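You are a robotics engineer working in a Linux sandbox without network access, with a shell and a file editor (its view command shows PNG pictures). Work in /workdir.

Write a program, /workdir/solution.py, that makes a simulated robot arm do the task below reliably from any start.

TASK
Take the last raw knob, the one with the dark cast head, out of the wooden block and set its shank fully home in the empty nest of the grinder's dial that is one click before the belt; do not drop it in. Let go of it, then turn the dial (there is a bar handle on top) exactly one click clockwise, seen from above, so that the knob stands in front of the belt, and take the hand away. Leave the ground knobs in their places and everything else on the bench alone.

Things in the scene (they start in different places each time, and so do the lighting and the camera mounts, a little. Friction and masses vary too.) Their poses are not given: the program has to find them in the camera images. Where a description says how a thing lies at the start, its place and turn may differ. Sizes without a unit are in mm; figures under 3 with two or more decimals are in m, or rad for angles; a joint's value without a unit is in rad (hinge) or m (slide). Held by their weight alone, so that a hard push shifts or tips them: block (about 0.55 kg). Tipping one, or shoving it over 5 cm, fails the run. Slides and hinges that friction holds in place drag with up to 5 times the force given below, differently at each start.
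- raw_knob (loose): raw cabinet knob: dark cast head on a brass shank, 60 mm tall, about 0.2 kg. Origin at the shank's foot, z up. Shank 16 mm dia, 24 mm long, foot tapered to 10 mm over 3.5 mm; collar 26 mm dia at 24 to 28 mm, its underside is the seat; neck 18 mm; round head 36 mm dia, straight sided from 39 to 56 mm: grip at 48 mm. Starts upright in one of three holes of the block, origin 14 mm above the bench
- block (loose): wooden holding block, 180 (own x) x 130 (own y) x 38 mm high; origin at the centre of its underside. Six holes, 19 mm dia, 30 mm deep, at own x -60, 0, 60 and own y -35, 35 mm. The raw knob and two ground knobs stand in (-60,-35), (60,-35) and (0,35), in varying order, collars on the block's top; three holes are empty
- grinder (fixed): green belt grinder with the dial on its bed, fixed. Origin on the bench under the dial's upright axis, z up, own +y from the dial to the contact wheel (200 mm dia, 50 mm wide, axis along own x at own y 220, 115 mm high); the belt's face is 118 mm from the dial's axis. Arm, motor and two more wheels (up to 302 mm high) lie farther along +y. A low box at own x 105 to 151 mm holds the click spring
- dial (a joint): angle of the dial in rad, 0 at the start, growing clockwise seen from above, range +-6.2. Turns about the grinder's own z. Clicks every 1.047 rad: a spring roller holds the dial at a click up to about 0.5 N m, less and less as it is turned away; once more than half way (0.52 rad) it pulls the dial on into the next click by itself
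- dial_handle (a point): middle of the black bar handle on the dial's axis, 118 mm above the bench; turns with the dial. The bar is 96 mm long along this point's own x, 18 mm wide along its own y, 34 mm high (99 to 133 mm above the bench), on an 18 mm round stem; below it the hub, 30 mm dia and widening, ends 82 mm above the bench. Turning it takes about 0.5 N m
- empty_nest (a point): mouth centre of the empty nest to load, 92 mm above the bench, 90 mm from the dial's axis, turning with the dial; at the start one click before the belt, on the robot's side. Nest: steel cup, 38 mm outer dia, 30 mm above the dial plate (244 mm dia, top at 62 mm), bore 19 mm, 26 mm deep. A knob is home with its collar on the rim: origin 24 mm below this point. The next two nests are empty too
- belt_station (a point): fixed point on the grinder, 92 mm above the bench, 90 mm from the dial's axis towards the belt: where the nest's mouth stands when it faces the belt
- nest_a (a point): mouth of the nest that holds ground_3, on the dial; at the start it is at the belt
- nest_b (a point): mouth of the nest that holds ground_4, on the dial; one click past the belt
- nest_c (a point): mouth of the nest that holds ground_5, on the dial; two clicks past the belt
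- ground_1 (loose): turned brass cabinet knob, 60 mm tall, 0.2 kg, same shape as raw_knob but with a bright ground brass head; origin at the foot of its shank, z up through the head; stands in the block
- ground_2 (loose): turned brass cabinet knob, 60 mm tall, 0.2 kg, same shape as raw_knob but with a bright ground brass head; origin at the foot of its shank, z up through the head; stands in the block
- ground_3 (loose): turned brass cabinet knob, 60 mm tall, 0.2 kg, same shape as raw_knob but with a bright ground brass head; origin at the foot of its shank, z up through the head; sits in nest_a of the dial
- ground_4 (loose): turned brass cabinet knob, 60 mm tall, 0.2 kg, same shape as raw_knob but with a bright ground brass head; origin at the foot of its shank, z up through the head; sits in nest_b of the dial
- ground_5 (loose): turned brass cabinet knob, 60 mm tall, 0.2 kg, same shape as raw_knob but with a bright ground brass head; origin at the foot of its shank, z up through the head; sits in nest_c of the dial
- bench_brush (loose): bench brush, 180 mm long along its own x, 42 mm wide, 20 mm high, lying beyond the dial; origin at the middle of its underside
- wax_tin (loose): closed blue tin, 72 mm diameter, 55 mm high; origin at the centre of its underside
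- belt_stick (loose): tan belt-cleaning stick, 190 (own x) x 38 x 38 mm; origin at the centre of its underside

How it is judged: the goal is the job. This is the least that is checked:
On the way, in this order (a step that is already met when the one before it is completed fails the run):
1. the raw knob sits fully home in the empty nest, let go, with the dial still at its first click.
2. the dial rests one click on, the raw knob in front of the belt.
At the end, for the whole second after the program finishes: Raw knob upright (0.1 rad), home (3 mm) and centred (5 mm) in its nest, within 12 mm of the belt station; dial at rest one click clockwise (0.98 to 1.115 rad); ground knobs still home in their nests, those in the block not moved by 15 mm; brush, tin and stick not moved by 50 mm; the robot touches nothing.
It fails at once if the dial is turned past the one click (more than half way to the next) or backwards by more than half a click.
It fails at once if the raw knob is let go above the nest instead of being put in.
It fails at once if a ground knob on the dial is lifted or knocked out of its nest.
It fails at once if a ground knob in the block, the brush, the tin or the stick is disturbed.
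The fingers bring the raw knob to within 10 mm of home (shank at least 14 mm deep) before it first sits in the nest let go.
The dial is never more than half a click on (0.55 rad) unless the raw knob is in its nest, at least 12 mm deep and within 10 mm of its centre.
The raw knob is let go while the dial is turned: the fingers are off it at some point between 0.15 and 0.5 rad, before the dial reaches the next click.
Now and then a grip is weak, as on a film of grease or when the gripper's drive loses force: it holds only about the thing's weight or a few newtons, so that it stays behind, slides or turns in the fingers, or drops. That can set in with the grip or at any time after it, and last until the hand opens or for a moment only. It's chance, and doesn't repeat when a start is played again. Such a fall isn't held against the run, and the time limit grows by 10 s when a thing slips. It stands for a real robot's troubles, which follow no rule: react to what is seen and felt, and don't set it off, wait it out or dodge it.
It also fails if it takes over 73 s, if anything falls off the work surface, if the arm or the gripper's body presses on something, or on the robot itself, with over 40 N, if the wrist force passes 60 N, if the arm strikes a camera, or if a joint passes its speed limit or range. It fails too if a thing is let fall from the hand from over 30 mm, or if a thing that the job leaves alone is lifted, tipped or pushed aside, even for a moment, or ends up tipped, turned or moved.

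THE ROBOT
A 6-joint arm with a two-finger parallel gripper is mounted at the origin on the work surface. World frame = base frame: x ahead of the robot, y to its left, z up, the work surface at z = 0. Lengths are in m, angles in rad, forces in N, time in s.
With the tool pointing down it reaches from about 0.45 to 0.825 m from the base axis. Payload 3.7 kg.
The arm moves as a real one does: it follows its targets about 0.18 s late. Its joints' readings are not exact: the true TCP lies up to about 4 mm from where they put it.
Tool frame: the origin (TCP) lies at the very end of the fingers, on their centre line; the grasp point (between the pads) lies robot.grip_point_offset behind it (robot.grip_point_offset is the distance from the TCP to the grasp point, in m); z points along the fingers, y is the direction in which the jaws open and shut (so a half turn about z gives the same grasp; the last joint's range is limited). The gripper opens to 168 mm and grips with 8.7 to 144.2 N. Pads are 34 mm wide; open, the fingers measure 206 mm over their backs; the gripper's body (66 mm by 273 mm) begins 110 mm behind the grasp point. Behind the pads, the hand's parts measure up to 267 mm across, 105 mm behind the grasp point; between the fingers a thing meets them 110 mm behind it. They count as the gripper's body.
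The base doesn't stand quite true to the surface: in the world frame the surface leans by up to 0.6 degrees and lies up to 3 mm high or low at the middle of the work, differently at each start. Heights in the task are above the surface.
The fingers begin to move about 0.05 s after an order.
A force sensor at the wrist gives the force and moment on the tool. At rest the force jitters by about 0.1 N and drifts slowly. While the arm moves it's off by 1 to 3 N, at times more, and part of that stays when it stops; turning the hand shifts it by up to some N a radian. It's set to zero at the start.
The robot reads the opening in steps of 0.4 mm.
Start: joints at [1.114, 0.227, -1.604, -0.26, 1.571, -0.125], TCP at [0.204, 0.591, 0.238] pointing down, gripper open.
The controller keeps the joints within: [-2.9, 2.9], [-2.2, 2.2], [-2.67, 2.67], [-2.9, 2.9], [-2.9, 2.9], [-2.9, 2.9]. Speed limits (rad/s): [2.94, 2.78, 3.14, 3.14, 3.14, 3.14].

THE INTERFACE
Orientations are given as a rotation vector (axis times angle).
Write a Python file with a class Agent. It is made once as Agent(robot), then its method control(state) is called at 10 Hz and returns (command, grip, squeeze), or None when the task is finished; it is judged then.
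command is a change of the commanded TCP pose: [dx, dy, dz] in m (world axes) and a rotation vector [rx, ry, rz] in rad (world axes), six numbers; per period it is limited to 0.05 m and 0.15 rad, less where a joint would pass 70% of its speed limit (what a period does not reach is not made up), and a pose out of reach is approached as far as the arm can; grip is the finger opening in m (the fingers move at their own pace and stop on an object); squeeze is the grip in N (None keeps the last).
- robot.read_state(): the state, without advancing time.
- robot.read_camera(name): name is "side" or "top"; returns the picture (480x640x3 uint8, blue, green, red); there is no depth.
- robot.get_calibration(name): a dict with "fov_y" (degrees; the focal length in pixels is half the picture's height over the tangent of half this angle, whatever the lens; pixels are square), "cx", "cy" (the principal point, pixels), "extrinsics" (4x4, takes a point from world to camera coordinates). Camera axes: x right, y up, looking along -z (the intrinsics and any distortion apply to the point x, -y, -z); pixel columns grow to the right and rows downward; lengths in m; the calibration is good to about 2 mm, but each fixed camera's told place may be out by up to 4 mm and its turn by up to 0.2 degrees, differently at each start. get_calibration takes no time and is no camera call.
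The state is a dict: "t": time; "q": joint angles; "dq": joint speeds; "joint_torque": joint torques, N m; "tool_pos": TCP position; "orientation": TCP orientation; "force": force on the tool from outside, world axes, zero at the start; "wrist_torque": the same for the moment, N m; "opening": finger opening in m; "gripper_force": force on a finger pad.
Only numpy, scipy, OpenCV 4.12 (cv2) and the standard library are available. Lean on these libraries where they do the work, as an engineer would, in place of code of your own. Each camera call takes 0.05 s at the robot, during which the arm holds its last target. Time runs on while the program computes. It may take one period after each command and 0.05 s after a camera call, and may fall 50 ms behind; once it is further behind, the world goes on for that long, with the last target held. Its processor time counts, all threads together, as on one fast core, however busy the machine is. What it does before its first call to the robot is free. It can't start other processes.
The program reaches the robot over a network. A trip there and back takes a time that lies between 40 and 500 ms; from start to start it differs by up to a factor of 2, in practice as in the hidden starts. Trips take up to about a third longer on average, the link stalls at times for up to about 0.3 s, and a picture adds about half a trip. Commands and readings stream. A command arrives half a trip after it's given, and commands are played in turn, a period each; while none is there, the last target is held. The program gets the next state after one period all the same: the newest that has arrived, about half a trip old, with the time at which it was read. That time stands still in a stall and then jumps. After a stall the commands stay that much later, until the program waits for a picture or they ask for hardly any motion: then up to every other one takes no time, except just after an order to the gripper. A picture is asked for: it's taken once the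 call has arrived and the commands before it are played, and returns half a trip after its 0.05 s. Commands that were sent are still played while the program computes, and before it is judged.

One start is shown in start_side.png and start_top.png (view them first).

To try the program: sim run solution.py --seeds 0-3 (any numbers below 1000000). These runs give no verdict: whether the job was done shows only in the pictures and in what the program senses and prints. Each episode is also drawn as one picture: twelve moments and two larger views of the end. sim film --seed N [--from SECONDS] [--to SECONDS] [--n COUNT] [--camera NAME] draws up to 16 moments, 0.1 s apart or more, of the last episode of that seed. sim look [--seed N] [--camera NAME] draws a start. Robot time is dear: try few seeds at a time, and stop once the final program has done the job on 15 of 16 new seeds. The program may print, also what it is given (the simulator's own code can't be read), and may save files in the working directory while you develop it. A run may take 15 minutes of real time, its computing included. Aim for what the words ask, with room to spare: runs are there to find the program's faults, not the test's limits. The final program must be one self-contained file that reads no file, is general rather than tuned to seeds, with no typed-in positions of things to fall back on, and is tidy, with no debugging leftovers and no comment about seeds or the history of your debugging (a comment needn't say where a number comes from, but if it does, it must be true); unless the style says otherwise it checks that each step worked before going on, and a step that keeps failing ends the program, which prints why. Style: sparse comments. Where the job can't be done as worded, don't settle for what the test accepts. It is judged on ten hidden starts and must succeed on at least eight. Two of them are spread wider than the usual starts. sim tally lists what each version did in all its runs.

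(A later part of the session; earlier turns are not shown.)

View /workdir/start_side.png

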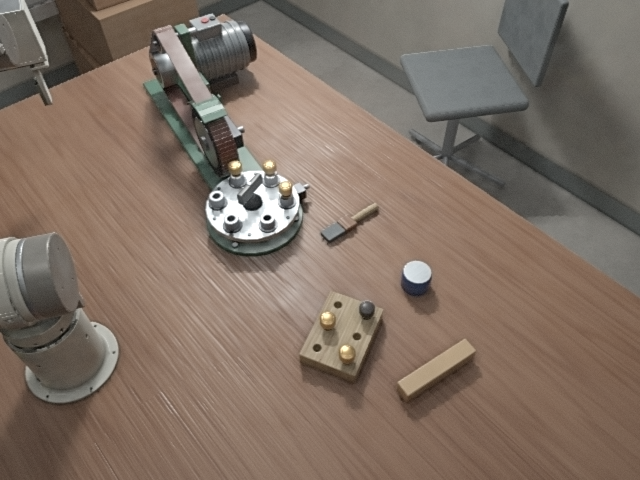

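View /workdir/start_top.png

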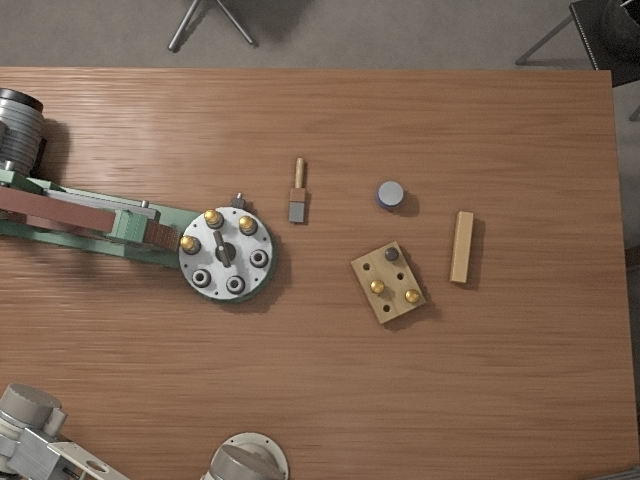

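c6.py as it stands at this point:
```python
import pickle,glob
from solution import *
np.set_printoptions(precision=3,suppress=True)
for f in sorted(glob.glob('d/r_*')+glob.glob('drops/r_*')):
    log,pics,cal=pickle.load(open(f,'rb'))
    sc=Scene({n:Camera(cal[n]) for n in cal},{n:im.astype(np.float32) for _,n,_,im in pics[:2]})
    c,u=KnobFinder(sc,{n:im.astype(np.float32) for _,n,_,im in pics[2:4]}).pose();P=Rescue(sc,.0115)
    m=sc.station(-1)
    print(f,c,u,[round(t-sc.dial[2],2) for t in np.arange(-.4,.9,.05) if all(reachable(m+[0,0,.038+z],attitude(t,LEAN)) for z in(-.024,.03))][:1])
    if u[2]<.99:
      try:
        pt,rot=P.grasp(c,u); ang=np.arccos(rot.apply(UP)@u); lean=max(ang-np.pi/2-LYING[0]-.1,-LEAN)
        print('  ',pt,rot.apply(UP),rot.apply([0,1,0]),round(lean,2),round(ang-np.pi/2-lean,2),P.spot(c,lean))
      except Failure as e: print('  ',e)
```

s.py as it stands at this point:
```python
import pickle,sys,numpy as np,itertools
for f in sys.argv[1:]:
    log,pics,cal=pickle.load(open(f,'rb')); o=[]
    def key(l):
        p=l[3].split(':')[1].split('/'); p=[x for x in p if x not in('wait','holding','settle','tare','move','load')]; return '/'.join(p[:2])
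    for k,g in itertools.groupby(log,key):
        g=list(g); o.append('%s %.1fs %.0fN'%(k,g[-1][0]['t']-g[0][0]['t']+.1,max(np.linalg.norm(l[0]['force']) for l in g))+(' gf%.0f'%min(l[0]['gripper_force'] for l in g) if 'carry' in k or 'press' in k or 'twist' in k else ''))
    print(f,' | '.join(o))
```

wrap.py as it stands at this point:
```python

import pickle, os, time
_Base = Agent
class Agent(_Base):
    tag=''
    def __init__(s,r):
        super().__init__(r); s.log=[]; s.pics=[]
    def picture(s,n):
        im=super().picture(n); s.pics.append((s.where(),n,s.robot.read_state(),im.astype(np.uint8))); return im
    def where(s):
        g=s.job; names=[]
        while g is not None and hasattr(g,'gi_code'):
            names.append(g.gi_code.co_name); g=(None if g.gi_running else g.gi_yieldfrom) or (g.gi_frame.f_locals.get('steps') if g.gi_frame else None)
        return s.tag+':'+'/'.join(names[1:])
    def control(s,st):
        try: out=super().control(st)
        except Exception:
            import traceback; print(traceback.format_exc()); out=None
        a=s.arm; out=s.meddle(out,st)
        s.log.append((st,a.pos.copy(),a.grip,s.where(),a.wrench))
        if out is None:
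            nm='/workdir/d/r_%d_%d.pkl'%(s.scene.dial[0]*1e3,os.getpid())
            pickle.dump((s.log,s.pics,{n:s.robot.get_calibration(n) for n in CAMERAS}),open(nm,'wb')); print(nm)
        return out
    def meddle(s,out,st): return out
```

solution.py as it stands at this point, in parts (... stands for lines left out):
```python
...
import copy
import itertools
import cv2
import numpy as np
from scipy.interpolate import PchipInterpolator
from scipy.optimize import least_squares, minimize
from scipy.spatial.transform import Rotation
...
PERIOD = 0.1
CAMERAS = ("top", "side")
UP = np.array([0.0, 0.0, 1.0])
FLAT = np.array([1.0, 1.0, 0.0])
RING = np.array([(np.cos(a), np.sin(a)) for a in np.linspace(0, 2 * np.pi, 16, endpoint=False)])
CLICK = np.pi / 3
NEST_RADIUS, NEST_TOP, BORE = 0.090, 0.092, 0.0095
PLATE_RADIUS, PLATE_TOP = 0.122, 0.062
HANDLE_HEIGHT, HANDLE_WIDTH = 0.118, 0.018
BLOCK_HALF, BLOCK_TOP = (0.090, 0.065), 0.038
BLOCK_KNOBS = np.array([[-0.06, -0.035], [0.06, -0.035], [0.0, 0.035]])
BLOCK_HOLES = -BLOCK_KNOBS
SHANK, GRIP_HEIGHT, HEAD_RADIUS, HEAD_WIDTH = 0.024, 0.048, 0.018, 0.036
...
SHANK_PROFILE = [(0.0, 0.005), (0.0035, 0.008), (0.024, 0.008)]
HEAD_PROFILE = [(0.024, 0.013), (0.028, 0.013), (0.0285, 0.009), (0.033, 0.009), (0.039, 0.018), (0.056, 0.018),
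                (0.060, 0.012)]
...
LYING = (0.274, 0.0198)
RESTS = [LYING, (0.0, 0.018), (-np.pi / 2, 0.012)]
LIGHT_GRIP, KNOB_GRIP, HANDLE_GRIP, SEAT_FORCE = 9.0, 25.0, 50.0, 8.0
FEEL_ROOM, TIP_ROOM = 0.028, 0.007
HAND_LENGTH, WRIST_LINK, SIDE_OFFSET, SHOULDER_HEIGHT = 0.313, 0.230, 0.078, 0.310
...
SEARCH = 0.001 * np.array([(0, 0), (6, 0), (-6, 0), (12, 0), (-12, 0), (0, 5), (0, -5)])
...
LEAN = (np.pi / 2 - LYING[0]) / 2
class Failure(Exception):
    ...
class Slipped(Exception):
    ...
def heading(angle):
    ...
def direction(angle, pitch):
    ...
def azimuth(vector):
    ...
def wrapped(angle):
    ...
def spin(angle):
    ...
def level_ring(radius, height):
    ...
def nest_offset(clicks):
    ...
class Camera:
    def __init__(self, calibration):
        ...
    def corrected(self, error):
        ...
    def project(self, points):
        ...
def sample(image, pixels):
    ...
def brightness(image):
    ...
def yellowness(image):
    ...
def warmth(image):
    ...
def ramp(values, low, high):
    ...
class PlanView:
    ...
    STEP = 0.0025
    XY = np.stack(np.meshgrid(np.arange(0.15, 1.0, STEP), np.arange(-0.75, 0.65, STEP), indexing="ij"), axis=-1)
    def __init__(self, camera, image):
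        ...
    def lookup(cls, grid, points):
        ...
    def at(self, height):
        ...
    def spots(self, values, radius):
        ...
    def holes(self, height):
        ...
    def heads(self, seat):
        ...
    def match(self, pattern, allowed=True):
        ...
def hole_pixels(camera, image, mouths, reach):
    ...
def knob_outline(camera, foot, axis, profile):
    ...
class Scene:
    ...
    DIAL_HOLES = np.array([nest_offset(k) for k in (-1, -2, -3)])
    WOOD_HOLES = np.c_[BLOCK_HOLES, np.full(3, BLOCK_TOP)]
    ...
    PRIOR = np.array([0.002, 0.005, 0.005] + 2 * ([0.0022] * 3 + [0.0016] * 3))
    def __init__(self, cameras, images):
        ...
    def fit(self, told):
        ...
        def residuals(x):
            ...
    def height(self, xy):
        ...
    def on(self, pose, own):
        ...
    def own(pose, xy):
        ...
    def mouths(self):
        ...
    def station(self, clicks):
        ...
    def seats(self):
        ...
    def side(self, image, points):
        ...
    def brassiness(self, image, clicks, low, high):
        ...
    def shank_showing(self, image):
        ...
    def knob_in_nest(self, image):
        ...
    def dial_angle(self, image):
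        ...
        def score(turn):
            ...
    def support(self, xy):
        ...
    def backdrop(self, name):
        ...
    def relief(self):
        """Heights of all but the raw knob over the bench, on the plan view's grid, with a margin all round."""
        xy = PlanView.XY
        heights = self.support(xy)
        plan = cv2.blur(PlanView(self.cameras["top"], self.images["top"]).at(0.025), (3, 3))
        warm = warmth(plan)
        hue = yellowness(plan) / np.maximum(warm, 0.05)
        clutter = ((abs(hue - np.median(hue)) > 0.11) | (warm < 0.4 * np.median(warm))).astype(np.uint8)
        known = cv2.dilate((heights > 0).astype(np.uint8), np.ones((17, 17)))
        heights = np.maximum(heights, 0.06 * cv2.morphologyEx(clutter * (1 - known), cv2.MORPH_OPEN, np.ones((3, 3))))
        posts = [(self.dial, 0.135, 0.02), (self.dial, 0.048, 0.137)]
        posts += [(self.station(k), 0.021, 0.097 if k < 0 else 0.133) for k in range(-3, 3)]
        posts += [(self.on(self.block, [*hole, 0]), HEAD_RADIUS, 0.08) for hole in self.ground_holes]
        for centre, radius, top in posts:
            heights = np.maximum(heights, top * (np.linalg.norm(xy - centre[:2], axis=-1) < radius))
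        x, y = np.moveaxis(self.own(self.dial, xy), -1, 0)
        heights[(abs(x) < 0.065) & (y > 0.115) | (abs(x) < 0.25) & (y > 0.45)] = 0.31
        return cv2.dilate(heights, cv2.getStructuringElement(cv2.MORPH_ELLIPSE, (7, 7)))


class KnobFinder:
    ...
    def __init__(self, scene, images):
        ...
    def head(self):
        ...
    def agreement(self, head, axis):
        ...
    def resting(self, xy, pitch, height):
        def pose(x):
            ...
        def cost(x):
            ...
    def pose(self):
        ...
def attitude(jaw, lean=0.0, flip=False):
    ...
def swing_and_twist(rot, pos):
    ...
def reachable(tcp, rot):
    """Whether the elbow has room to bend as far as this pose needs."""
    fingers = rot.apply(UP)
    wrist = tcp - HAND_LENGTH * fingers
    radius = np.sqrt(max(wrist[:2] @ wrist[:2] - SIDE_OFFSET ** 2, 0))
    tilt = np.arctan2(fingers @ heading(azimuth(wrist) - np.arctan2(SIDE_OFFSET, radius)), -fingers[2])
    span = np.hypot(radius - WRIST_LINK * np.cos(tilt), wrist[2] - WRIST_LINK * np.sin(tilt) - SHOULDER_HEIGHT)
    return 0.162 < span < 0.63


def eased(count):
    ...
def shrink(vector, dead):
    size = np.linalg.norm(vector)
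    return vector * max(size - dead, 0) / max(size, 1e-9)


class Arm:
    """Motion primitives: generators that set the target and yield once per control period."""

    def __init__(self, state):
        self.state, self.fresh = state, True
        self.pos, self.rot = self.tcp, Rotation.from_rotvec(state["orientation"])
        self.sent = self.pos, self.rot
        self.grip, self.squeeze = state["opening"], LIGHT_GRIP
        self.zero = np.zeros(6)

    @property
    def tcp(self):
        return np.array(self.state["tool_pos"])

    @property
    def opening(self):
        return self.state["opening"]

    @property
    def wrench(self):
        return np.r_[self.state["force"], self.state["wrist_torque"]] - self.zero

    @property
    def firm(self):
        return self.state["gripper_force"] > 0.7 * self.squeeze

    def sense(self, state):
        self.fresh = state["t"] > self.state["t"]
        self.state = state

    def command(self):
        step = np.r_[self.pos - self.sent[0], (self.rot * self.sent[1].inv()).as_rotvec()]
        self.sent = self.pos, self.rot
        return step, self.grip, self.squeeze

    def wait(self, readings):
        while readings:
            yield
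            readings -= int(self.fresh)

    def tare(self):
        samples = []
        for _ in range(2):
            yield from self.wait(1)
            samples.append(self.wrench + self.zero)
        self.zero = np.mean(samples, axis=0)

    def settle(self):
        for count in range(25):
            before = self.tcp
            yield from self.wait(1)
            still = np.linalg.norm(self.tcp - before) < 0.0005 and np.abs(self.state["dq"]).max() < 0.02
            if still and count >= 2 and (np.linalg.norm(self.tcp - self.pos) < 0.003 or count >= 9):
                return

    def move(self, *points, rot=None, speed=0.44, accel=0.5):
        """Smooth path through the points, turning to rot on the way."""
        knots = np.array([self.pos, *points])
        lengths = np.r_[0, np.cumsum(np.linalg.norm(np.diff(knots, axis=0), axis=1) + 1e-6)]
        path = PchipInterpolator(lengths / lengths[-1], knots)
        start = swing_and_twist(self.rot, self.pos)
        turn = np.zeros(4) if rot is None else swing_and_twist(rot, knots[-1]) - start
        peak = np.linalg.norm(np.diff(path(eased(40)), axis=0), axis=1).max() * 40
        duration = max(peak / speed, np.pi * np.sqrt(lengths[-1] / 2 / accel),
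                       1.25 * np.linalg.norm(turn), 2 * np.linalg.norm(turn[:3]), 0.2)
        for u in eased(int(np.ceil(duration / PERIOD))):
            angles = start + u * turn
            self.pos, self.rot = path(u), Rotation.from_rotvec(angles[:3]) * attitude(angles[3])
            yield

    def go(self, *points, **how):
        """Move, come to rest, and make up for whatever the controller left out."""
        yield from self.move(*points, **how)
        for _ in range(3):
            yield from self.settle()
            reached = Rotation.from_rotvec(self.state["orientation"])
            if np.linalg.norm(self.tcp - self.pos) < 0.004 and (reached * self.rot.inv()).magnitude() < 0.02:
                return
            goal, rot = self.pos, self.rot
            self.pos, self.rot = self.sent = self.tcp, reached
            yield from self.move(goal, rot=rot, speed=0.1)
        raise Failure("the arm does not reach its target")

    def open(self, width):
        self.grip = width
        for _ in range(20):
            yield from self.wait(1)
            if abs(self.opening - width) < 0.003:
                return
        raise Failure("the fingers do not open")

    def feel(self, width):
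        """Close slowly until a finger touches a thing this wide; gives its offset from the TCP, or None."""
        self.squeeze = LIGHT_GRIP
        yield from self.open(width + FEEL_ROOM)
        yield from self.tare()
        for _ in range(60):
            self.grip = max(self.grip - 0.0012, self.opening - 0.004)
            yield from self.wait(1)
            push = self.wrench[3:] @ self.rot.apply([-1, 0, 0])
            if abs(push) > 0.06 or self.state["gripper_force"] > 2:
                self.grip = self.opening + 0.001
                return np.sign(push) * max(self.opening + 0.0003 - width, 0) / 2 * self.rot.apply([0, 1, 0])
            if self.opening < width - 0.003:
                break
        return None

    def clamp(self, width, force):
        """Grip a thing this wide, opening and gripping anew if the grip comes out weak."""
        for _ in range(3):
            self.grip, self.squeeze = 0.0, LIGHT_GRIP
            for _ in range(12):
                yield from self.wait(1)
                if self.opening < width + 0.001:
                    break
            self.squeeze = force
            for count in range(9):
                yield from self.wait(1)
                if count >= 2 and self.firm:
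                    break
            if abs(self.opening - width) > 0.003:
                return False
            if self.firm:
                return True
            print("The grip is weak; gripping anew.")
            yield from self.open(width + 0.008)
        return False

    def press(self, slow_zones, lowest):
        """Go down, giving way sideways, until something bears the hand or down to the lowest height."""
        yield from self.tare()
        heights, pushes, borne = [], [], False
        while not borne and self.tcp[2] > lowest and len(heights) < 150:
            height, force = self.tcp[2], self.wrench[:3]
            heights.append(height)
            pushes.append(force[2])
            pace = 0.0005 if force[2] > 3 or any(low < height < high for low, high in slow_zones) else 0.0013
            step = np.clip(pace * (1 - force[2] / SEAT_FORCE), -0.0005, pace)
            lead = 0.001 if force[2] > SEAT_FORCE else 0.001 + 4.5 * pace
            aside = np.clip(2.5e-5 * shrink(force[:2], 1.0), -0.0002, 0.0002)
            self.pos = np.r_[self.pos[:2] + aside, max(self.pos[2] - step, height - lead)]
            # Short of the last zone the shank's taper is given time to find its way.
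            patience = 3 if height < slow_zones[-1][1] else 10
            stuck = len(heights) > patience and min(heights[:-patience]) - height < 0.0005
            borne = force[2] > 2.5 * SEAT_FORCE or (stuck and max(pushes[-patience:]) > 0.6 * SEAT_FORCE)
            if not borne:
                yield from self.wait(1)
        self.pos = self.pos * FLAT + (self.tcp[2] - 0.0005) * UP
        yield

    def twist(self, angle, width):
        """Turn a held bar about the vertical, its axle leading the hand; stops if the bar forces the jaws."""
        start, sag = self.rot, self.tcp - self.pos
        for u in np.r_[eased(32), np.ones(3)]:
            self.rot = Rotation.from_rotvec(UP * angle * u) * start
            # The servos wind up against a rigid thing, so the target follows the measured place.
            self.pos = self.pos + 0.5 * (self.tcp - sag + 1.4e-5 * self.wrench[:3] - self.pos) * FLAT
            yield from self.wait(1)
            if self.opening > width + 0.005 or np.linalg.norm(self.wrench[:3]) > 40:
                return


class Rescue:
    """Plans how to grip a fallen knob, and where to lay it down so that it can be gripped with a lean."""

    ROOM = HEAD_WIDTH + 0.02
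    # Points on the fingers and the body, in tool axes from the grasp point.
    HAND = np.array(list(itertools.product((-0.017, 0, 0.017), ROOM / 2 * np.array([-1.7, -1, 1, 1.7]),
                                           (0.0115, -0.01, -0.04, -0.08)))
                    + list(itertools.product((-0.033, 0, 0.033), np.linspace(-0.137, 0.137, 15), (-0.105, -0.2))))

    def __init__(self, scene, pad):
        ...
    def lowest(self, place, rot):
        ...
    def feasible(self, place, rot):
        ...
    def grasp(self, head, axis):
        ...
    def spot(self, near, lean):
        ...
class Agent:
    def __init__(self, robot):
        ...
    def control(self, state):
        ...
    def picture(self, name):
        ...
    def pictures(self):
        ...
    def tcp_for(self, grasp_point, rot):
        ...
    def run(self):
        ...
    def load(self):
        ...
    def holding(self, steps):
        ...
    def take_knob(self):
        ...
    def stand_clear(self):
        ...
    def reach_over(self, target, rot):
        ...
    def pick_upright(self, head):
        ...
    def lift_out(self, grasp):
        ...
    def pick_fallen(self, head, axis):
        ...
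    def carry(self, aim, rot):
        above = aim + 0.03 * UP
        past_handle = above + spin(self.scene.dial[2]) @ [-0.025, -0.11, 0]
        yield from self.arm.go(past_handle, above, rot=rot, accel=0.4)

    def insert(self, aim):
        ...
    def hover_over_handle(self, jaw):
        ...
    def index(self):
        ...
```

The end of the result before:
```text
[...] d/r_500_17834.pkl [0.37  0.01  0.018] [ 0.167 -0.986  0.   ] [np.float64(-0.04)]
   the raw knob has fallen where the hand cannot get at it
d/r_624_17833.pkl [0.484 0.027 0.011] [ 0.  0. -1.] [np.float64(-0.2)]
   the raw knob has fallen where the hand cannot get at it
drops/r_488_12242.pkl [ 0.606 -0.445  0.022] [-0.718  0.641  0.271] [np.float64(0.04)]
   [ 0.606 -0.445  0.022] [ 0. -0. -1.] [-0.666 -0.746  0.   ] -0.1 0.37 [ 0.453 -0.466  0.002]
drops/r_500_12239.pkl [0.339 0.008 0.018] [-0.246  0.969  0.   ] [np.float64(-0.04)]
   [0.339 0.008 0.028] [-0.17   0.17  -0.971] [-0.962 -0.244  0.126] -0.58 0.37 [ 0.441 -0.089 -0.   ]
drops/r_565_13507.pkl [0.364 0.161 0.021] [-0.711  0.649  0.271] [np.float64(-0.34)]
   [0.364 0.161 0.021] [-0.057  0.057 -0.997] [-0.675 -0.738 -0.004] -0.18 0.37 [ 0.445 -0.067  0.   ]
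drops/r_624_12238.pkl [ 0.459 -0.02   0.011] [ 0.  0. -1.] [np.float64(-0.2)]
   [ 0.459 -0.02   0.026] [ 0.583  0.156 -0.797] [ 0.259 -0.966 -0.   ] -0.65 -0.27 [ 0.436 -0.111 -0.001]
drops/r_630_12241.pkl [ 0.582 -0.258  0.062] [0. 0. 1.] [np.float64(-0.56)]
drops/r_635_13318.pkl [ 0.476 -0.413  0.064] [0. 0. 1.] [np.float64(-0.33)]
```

```bash
cd /workdir; python3 - <<'E'
s=open('solution.py').read()
s=s.replace('"""Whether the elbow has room to bend as far as this pose needs."""','"""Whether the elbow can bend as far as this pose needs, with the wrist kept off the base."""')
s=s.replace("return 0.162 < span < 0.63","return 0.162 < span < 0.63 and tilt < 0.2")
s=s.replace("ROOM = HEAD_WIDTH + 0.02\n","ROOM = HEAD_WIDTH + 0.018\n")
s=s.replace("""        posts = [(self.dial, 0.135, 0.02), (self.dial, 0.048, 0.137)]
""","""        posts = [(self.dial, 0.132, 0.02)]
        posts += [(self.on(self.dial, r * heading(CLICK / 2)), 0.012, 0.137) for r in np.linspace(-0.04, 0.04, 9)]
""")
open('solution.py','w').write(s)
E
python3 c6.py; mv d/r_* drops/;  (cat solution.py wrap.py drop.py; echo 'DELAYS=[1.6,2.1,2.3]') > devd.py; sim run devd.py --seeds 12,13,15,17
```

```text
d/r_488_17828.pkl [ 0.587 -0.458  0.022] [-0.609  0.746  0.271] [np.float64(0.04)]
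   [ 0.587 -0.458  0.022] [ 0. -0. -1.] [-0.774 -0.633  0.   ] -0.1 0.37 [ 0.453 -0.466  0.002]
d/r_500_17834.pkl [0.37  0.01  0.018] [ 0.167 -0.986  0.   ] [np.float64(-0.04)]
   the raw knob has fallen where the hand cannot get at it
d/r_624_17833.pkl [0.484 0.027 0.011] [ 0.  0. -1.] [np.float64(-0.2)]
   the raw knob has fallen where the hand cannot get at it
drops/r_488_12242.pkl [ 0.606 -0.445  0.022] [-0.718  0.641  0.271] [np.float64(0.04)]
   [ 0.606 -0.445  0.022] [ 0. -0. -1.] [-0.666 -0.746  0.   ] -0.1 0.37 [ 0.453 -0.466  0.002]
drops/r_500_12239.pkl [0.339 0.008 0.018] [-0.246  0.969  0.   ] [np.float64(-0.04)]
   [0.339 0.008 0.028] [-0.17   0.17  -0.971] [-0.962 -0.244  0.126] -0.58 0.37 [ 0.441 -0.089 -0.   ]
drops/r_565_13507.pkl [0.364 0.161 0.021] [-0.711  0.649  0.271] [np.float64(-0.34)]
   [0.364 0.161 0.021] [-0.057  0.057 -0.997] [-0.675 -0.738 -0.004] -0.18 0.37 [ 0.448 -0.045  0.   ]
drops/r_624_12238.pkl [ 0.459 -0.02   0.011] [ 0.  0. -1.] [np.float64(-0.2)]
   [ 0.459 -0.02   0.026] [ 0.302  0.523 -0.797] [ 0.866 -0.5    0.   ] -0.65 -0.27 [ 0.436 -0.111 -0.001]
drops/r_630_12241.pkl [ 0.582 -0.258  0.062] [0. 0. 1.] [np.float64(-0.56)]
drops/r_635_13318.pkl [ 0.476 -0.413  0.064] [0. 0. 1.] [np.float64(-0.33)]
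seed 12: ran (72.67 s, 0.98 s of it while the program computed)
  peaks (forces smoothed over 0.04 s; joint_speed as a share of its limit): {'wrist_N': 13.92, 'joint_speed': 0.52}
  printed:
    drop after 1.5999999999999996
    carry 13.6 [0.4167 0.1966 0.1267] [-0.0006  0.0002 -0.    ]
    At 14.5 s the knob slipped from the fingers; looking for it.
    fallen 19.1 [ 0.473 -0.323  0.059] [-0.62  0.74  0.27]
    carry 37.3 [0.4168 0.1971 0.1308] [-0.0006  0.0002 -0.    ]
    The shank is not in the bore; trying beside it.
    home 55.2 [ 0.0035 -0.0048 -0.0222]
    Done: the raw knob is home and stands in front of the belt.
    /workdir/d/r_488_21774.pkl
seed 13: ran (66.08 s, 1.03 s of it while the program computed)
  peaks (forces smoothed over 0.04 s; joint_speed as a share of its limit): {'wrist_N': 16.95, 'joint_speed': 0.43}
  printed:
    drop after 2.3000000000000007
    carry 13.4 [0.4267 0.1762 0.1291] [-0.0015  0.0004 -0.    ]
    At 15.1 s the knob slipped from the fingers; looking for it.
    fallen 18.9 [ 0.363 -0.061  0.02 ] [ 0.23 -0.93  0.27]
    carry 35.5 [0.4268 0.1767 0.1332] [-0.0015  0.0004 -0.    ]
    home 50.1 [ 0.0006 -0.0004 -0.0241]
    Done: the raw knob is home and stands in front of the belt.
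    /workdir/d/r_500_21777.pkl
seed 15: ran (21.21 s, 0.91 s of it while the program computed)
  peaks (forces smoothed over 0.04 s; joint_speed as a share of its limit): {'wrist_N': 3.39, 'joint_speed': 0.27}
  printed:
    drop after 2.3000000000000007
    carry 13.8 [0.5573 0.1332 0.1284] [ 0.0004 -0.0002  0.    ]
    At 15.5 s the knob slipped from the fingers; looking for it.
    fallen 18.9 [ 0.497 -0.025  0.019] [ 0.18 -0.95  0.27]
    Stopped: the raw knob has fallen where the hand cannot get at it.
    /workdir/d/r_624_21772.pkl
seed 17: ran (19.82 s, 0.9 s of it while the program computed)
  peaks (forces smoothed over 0.04 s; joint_speed as a share of its limit): {'wrist_N': 3.0, 'joint_speed': 0.37}
  printed:
    drop after 2.3000000000000007
    carry 12.8 [0.491  0.1658 0.1298] [ 0.0005 -0.0001  0.    ]
    At 14.4 s the knob slipped from the fingers; looking for it.
    fallen 17.7 [0.429 0.06  0.013] [ 0.  0. -1.]
    Stopped: the raw knob has fallen where the hand cannot get at it.
    /workdir/d/r_565_21778.pkl
seed 12 drawn, picture: /workdir/pics/film_29_12.png
seed 13 drawn, picture: /workdir/pics/film_29_13.png
seed 15 drawn, picture: /workdir/pics/film_29_15.png
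seed 17 drawn, picture: /workdir/pics/film_29_17.png
4 run
```

```bash
cd /workdir; python3 s.py d/r_488* d/r_500*; cat > c7.py <<'E'
import pickle,glob
from solution import *
rows=[]
for f in sorted(glob.glob('d/r_624*')+glob.glob('d/r_565*')+glob.glob('drops/r_500_178*')+glob.glob('drops/r_624_178*')):
    log,pics,cal=pickle.load(open(f,'rb'))
    sc=Scene({n:Camera(cal[n]) for n in cal},{n:im.astype(np.float32) for _,n,_,im in pics[:2]})
    c,u=KnobFinder(sc,{n:im.astype(np.float32) for _,n,_,im in pics[2:4]}).pose();P=Rescue(sc,.0115)
    print(f,np.linalg.norm(c[:2]-sc.dial[:2]))
    row=[]
    for _,n,_,im in pics[2:4]:
        o=(sc.cameras[n].project(c)-60).astype(int); row.append(cv2.resize(im[o[1]:o[1]+120,o[0]:o[0]+120],None,fx=3,fy=3,interpolation=cv2.INTER_CUBIC))
    rows.append(np.vstack(row))
cv2.imwrite('pics/z.png',np.hstack(rows))
E
python3 c7.py; sim tally | tail -3
```

View /workdir/pics/z.png

View /workdir/pics/film_29_12.png

```text
d/r_488_21774.pkl pick_upright/reach_over 7.2s 4N | pick_upright/go 1.3s 2N | pick_upright/feel 2.7s 1N | pick_upright 0.4s 1N | pick_upright/take_knob 0.6s 2N | pick_upright/lift_out 1.4s 4N | carry/carry 0.9s 2N gf0 | stand_clear 0.6s 4N | stand_clear/go 4.0s 3N | pick_fallen/pick_fallen 18.2s 4N | carry/carry 4.1s 4N gf25 | insert/insert 13.8s 10N | open 0.4s 14N |  0.9s 2N | hover_over_handle/go 3.2s 2N | index/go 1.7s 2N | index/feel 2.2s 1N | index/go 0.8s 10N | index/clamp 0.6s 2N | index/twist 3.5s 7N gf50 | index/open 0.4s 6N | index/go 2.0s 2N |  0.1s 1N
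d/r_500_21777.pkl pick_upright/reach_over 7.1s 4N | pick_upright/go 1.3s 2N | pick_upright/feel 2.5s 1N | pick_upright 0.4s 1N | pick_upright/take_knob 0.6s 1N | pick_upright/lift_out 1.4s 3N | carry/carry 1.7s 4N gf0 | stand_clear 0.6s 4N | stand_clear/go 3.1s 3N | pick_fallen/pick_fallen 16.6s 7N | carry/carry 4.4s 5N gf25 | insert/insert 10.2s 13N | open 0.4s 11N |  0.9s 2N | hover_over_handle/go 2.1s 2N | index/go 1.6s 3N | index/feel 2.3s 1N | index/go 0.7s 10N | index/clamp 0.6s 3N | index/twist 3.5s 17N gf50 | index/open 0.4s 18N | index/go 1.7s 3N |  0.1s 2N
d/r_565_21778.pkl 0.14799234290142438
d/r_624_21772.pkl 0.16070628919962968
drops/r_500_17834.pkl 0.1728383288817025
drops/r_624_17833.pkl 0.14799423905679274
version 6, devd.py: 4 runs, on seeds 12-13,15,17; peak wrist force 61 N, highest fall 100 mm, largest shift of a thing to be left alone 1 mm
version 7, devd.py: 4 runs, on seeds 12-13,15,17; peak wrist force 17 N, highest fall 100 mm, largest shift of a thing to be left alone 2 mm
The program as it stands hasn't run.
```

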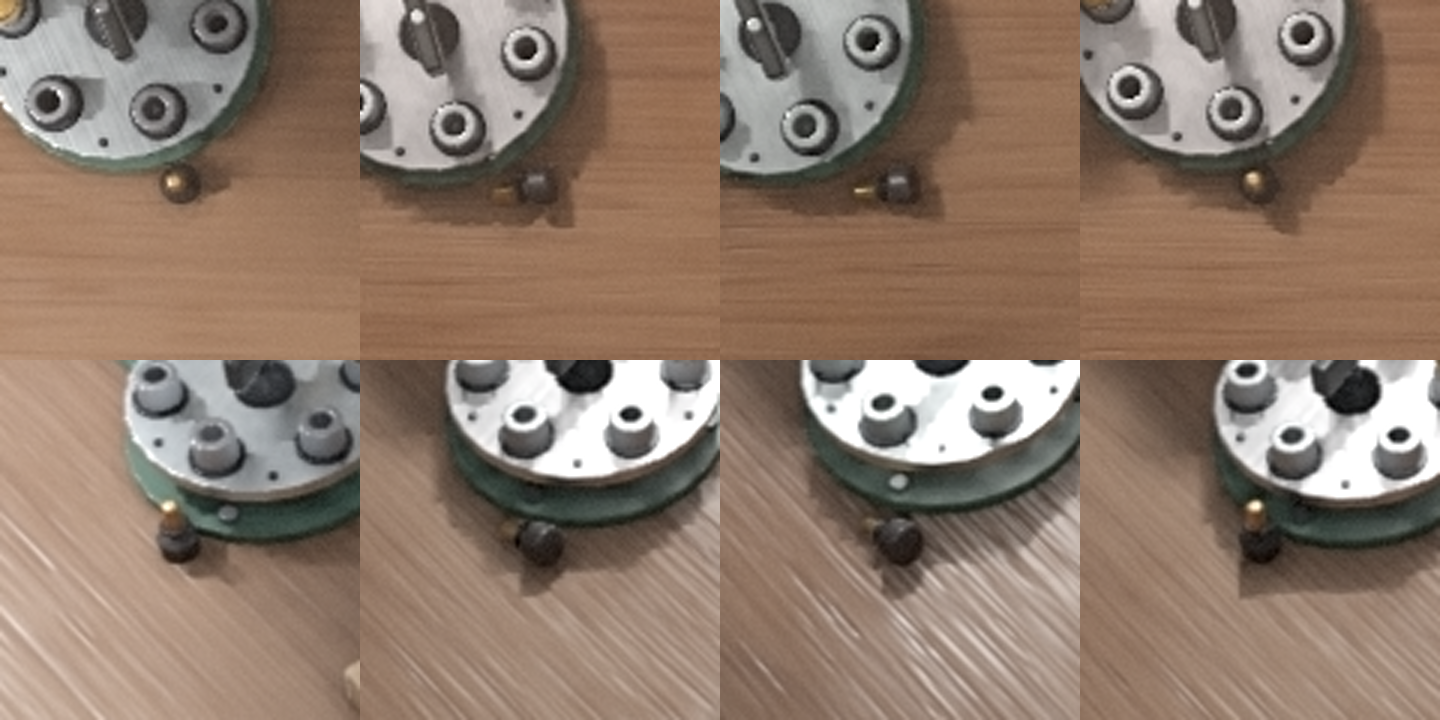

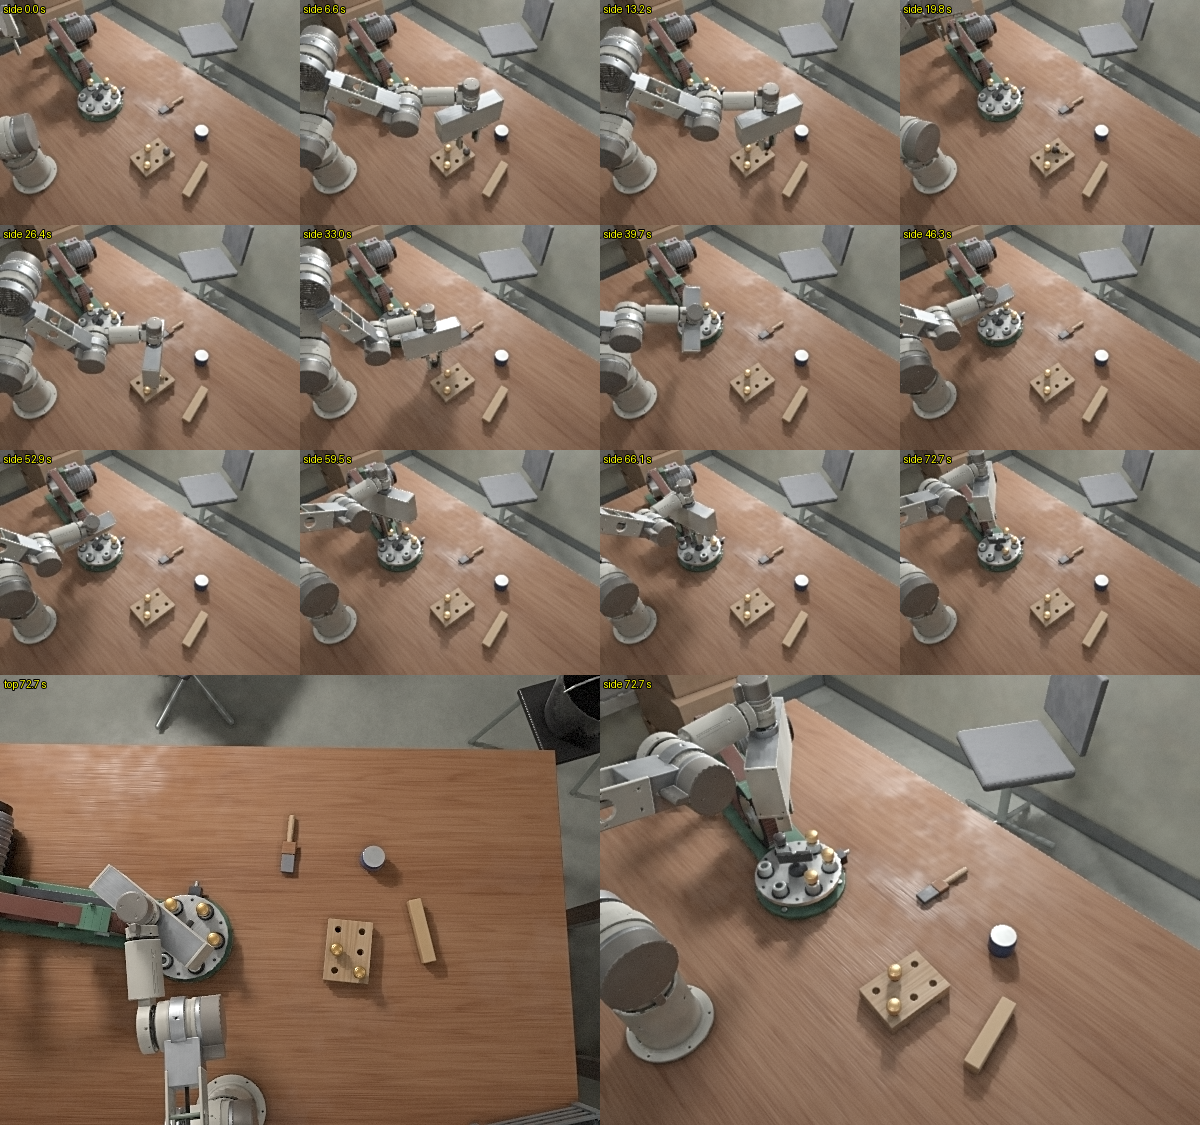

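```bash
cd /workdir; python3 - <<'E'
s=open('solution.py').read()
a='''        past_handle = above + spin(self.scene.dial[2]) @ [-0.025, -0.11, 0]
        yield from self.arm.go(past_handle, above, rot=rot, accel=0.4)
'''
b='''        # Round the dial rather than over it, as widely as the arm's reach allows.
        detours = [above + spin(self.scene.dial[2]) @ [x, -0.13, 0] for x in np.linspace(-0.08, -0.02, 7)]
        detour = next((point for point in detours if reachable(point, rot)), detours[-1])
        yield from self.arm.go(detour, above, rot=rot, accel=0.4)
'''
assert a in s
open('solution.py','w').write(s.replace(a,b))
E
cat > inj.py <<'E'
    def mode(s): return MODE
    def control(s,st):
        if s.scene is not None and 'weak' in MODE and 'lift_out' in s.where():
            s.n=getattr(s,'n',0)+1
            if 8<s.n<12: st=dict(st,gripper_force=10.)
        return s.control0(st)
    def meddle(s,out,st):
        if out is None: return out
        w=s.where()
        if 'handle' in MODE and 'twist' in w:
            s.m=getattr(s,'m',0)+1
            if s.m>3 and not getattr(s,'dn',0): return out[0],out[1],8.7
        elif getattr(s,'m',0): s.dn=1
        if 'nest' in MODE and 'press' in w:
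            s.k=getattr(s,'k',0)+1
            if 22<s.k<28: return out[0],.04,out[2]
        return out
    def tcp_for(s,p,r): return super().tcp_for(p,r)+(.011*UP if 'slid' in MODE else 0)
    def insert(s,aim):
        if 'off' in MODE:
            d=-.007*heading(s.jaw+np.pi/2); aim=aim+d; yield from s.arm.go(s.arm.pos+d)
        yield from super().insert(aim); print('home',round(s.arm.state['t'],1),(s.arm.tcp-aim).round(4))
E
mv d/r_* drops/; i=0; for m in weak,off,handle nest slid; do i=$((i+1)); (cat solution.py; sed 's/def control(s,st)/def control0(s,st)/' wrap.py; cat inj.py; echo "MODE='$m'") > devi$i.py; echo == $m; sim run devi$i.py --seeds $((17+i)); done; python3 s.py d/r_*; sim tally | tail -4
```

```text
== weak,off,handle
seed 18: ran (59.57 s, 0.43 s of it while the program computed)
  peaks (forces smoothed over 0.04 s; joint_speed as a share of its limit): {'wrist_N': 28.87, 'joint_speed': 0.31}
  printed:
    The grip has weakened; putting the knob back.
    The shank is not in the bore; trying beside it.
    home 35.0 [ 0.0035  0.006  -0.0248]
    The dial stands at 0.00 rad; turning it again.
    Done: the raw knob is home and stands in front of the belt.
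    /workdir/d/r_516_24592.pkl
seed 18 drawn, picture: /workdir/pics/film_30_18.png
1 run
== nest
seed 19: ran (47.08 s, 0.7 s of it while the program computed)
  peaks (forces smoothed over 0.04 s; joint_speed as a share of its limit): {'wrist_N': 26.21, 'joint_speed': 0.32}
  printed:
    The grip is weak; gripping anew.
    At 20.1 s the knob slipped from the fingers; looking for it.
    home 32.1 [ 0.0007  0.0005 -0.0231]
    Done: the raw knob is home and stands in front of the belt.
    /workdir/d/r_588_25478.pkl
seed 19 drawn, picture: /workdir/pics/film_31_19.png
1 run
== slid
seed 20: ran (38.61 s, 0.39 s of it while the program computed)
  peaks (forces smoothed over 0.04 s; joint_speed as a share of its limit): {'wrist_N': 32.13, 'joint_speed': 0.32}
  printed:
    home 22.4 [ 0.0021  0.0005 -0.0125]
    Done: the raw knob is home and stands in front of the belt.
    /workdir/d/r_511_26360.pkl
seed 20 drawn, picture: /workdir/pics/film_32_20.png
1 run
d/r_511_26360.pkl pick_upright/reach_over 7.3s 5N | pick_upright/go 1.3s 1N | pick_upright/feel 2.2s 1N | pick_upright 0.4s 1N | pick_upright/take_knob 0.6s 3N | pick_upright/lift_out 1.3s 4N | carry/go 3.1s 4N gf25 | insert/insert 6.2s 32N | open 0.6s 17N |  0.7s 2N | hover_over_handle/go 1.9s 2N | index/go 1.6s 2N | index/feel 2.8s 2N | index/go 0.5s 10N | index/clamp 0.5s 14N | index/twist 3.6s 30N gf50 | index/open 0.5s 4N | index/go 1.7s 4N |  0.1s 2N
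d/r_516_24592.pkl pick_upright/reach_over 6.4s 4N | pick_upright/go 1.3s 1N | pick_upright/feel 2.6s 1N | pick_upright 0.4s 1N | pick_upright/take_knob 0.5s 2N | pick_upright/lift_out 6.2s 3N | pick_upright/open 0.3s 14N | pick_upright/go 0.5s 1N | pick_upright/take_knob 0.6s 2N | pick_upright/lift_out 1.4s 4N | carry/go 2.7s 4N gf25 | insert/go 0.7s 3N | insert/insert 11.4s 12N | open 0.6s 14N |  0.9s 1N | hover_over_handle/go 1.7s 2N | index/go 1.6s 2N | index/feel 1.3s 1N | index/go 0.8s 7N | index/clamp 0.7s 11N | index/twist 1.1s 12N gf9 | index/open 0.4s 5N | index/go 1.6s 3N | index/hover_over_handle 1.5s 2N | index/go 1.4s 2N | index/feel 2.8s 1N | index/go 0.5s 8N | index/clamp 0.5s 12N | index/twist 3.5s 29N gf50 | index/open 0.4s 19N | index/go 1.6s 3N |  0.1s 1N
d/r_588_25478.pkl pick_upright/reach_over 7.2s 5N | pick_upright/go 1.3s 1N | pick_upright/feel 2.1s 1N | pick_upright 0.4s 1N | pick_upright/take_knob 2.1s 1N | pick_upright/lift_out 1.4s 4N | carry/go 3.1s 4N gf25 | insert/insert 2.5s 3N | stand_clear 0.6s 2N | stand_clear/go 2.7s 4N | pick_upright/reach_over 3.3s 6N | pick_upright/go 1.3s 1N | pick_upright/feel 2.6s 0N | pick_upright 0.4s 2N | pick_upright/take_knob 0.5s 2N | insert/insert 0.6s 4N | open 0.5s 6N |  0.9s 3N | hover_over_handle/go 1.7s 2N | index/go 1.5s 2N | index/feel 2.1s 1N | index/go 0.7s 8N | index/clamp 0.6s 3N | index/twist 3.5s 25N gf50 | index/open 0.4s 20N | index/go 1.6s 2N |  0.1s 1N
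version 8, devi1.py: 1 runs, on seeds 18; peak wrist force 29 N, highest fall 0 mm, largest shift of a thing to be left alone 0 mm
version 9, devi2.py: 1 runs, on seeds 19; peak wrist force 26 N, highest fall 10 mm, largest shift of a thing to be left alone 0 mm
version 10, devi3.py: 1 runs, on seeds 20; peak wrist force 32 N, highest fall 0 mm, largest shift of a thing to be left alone 0 mm
The program as it stands hasn't run.
```

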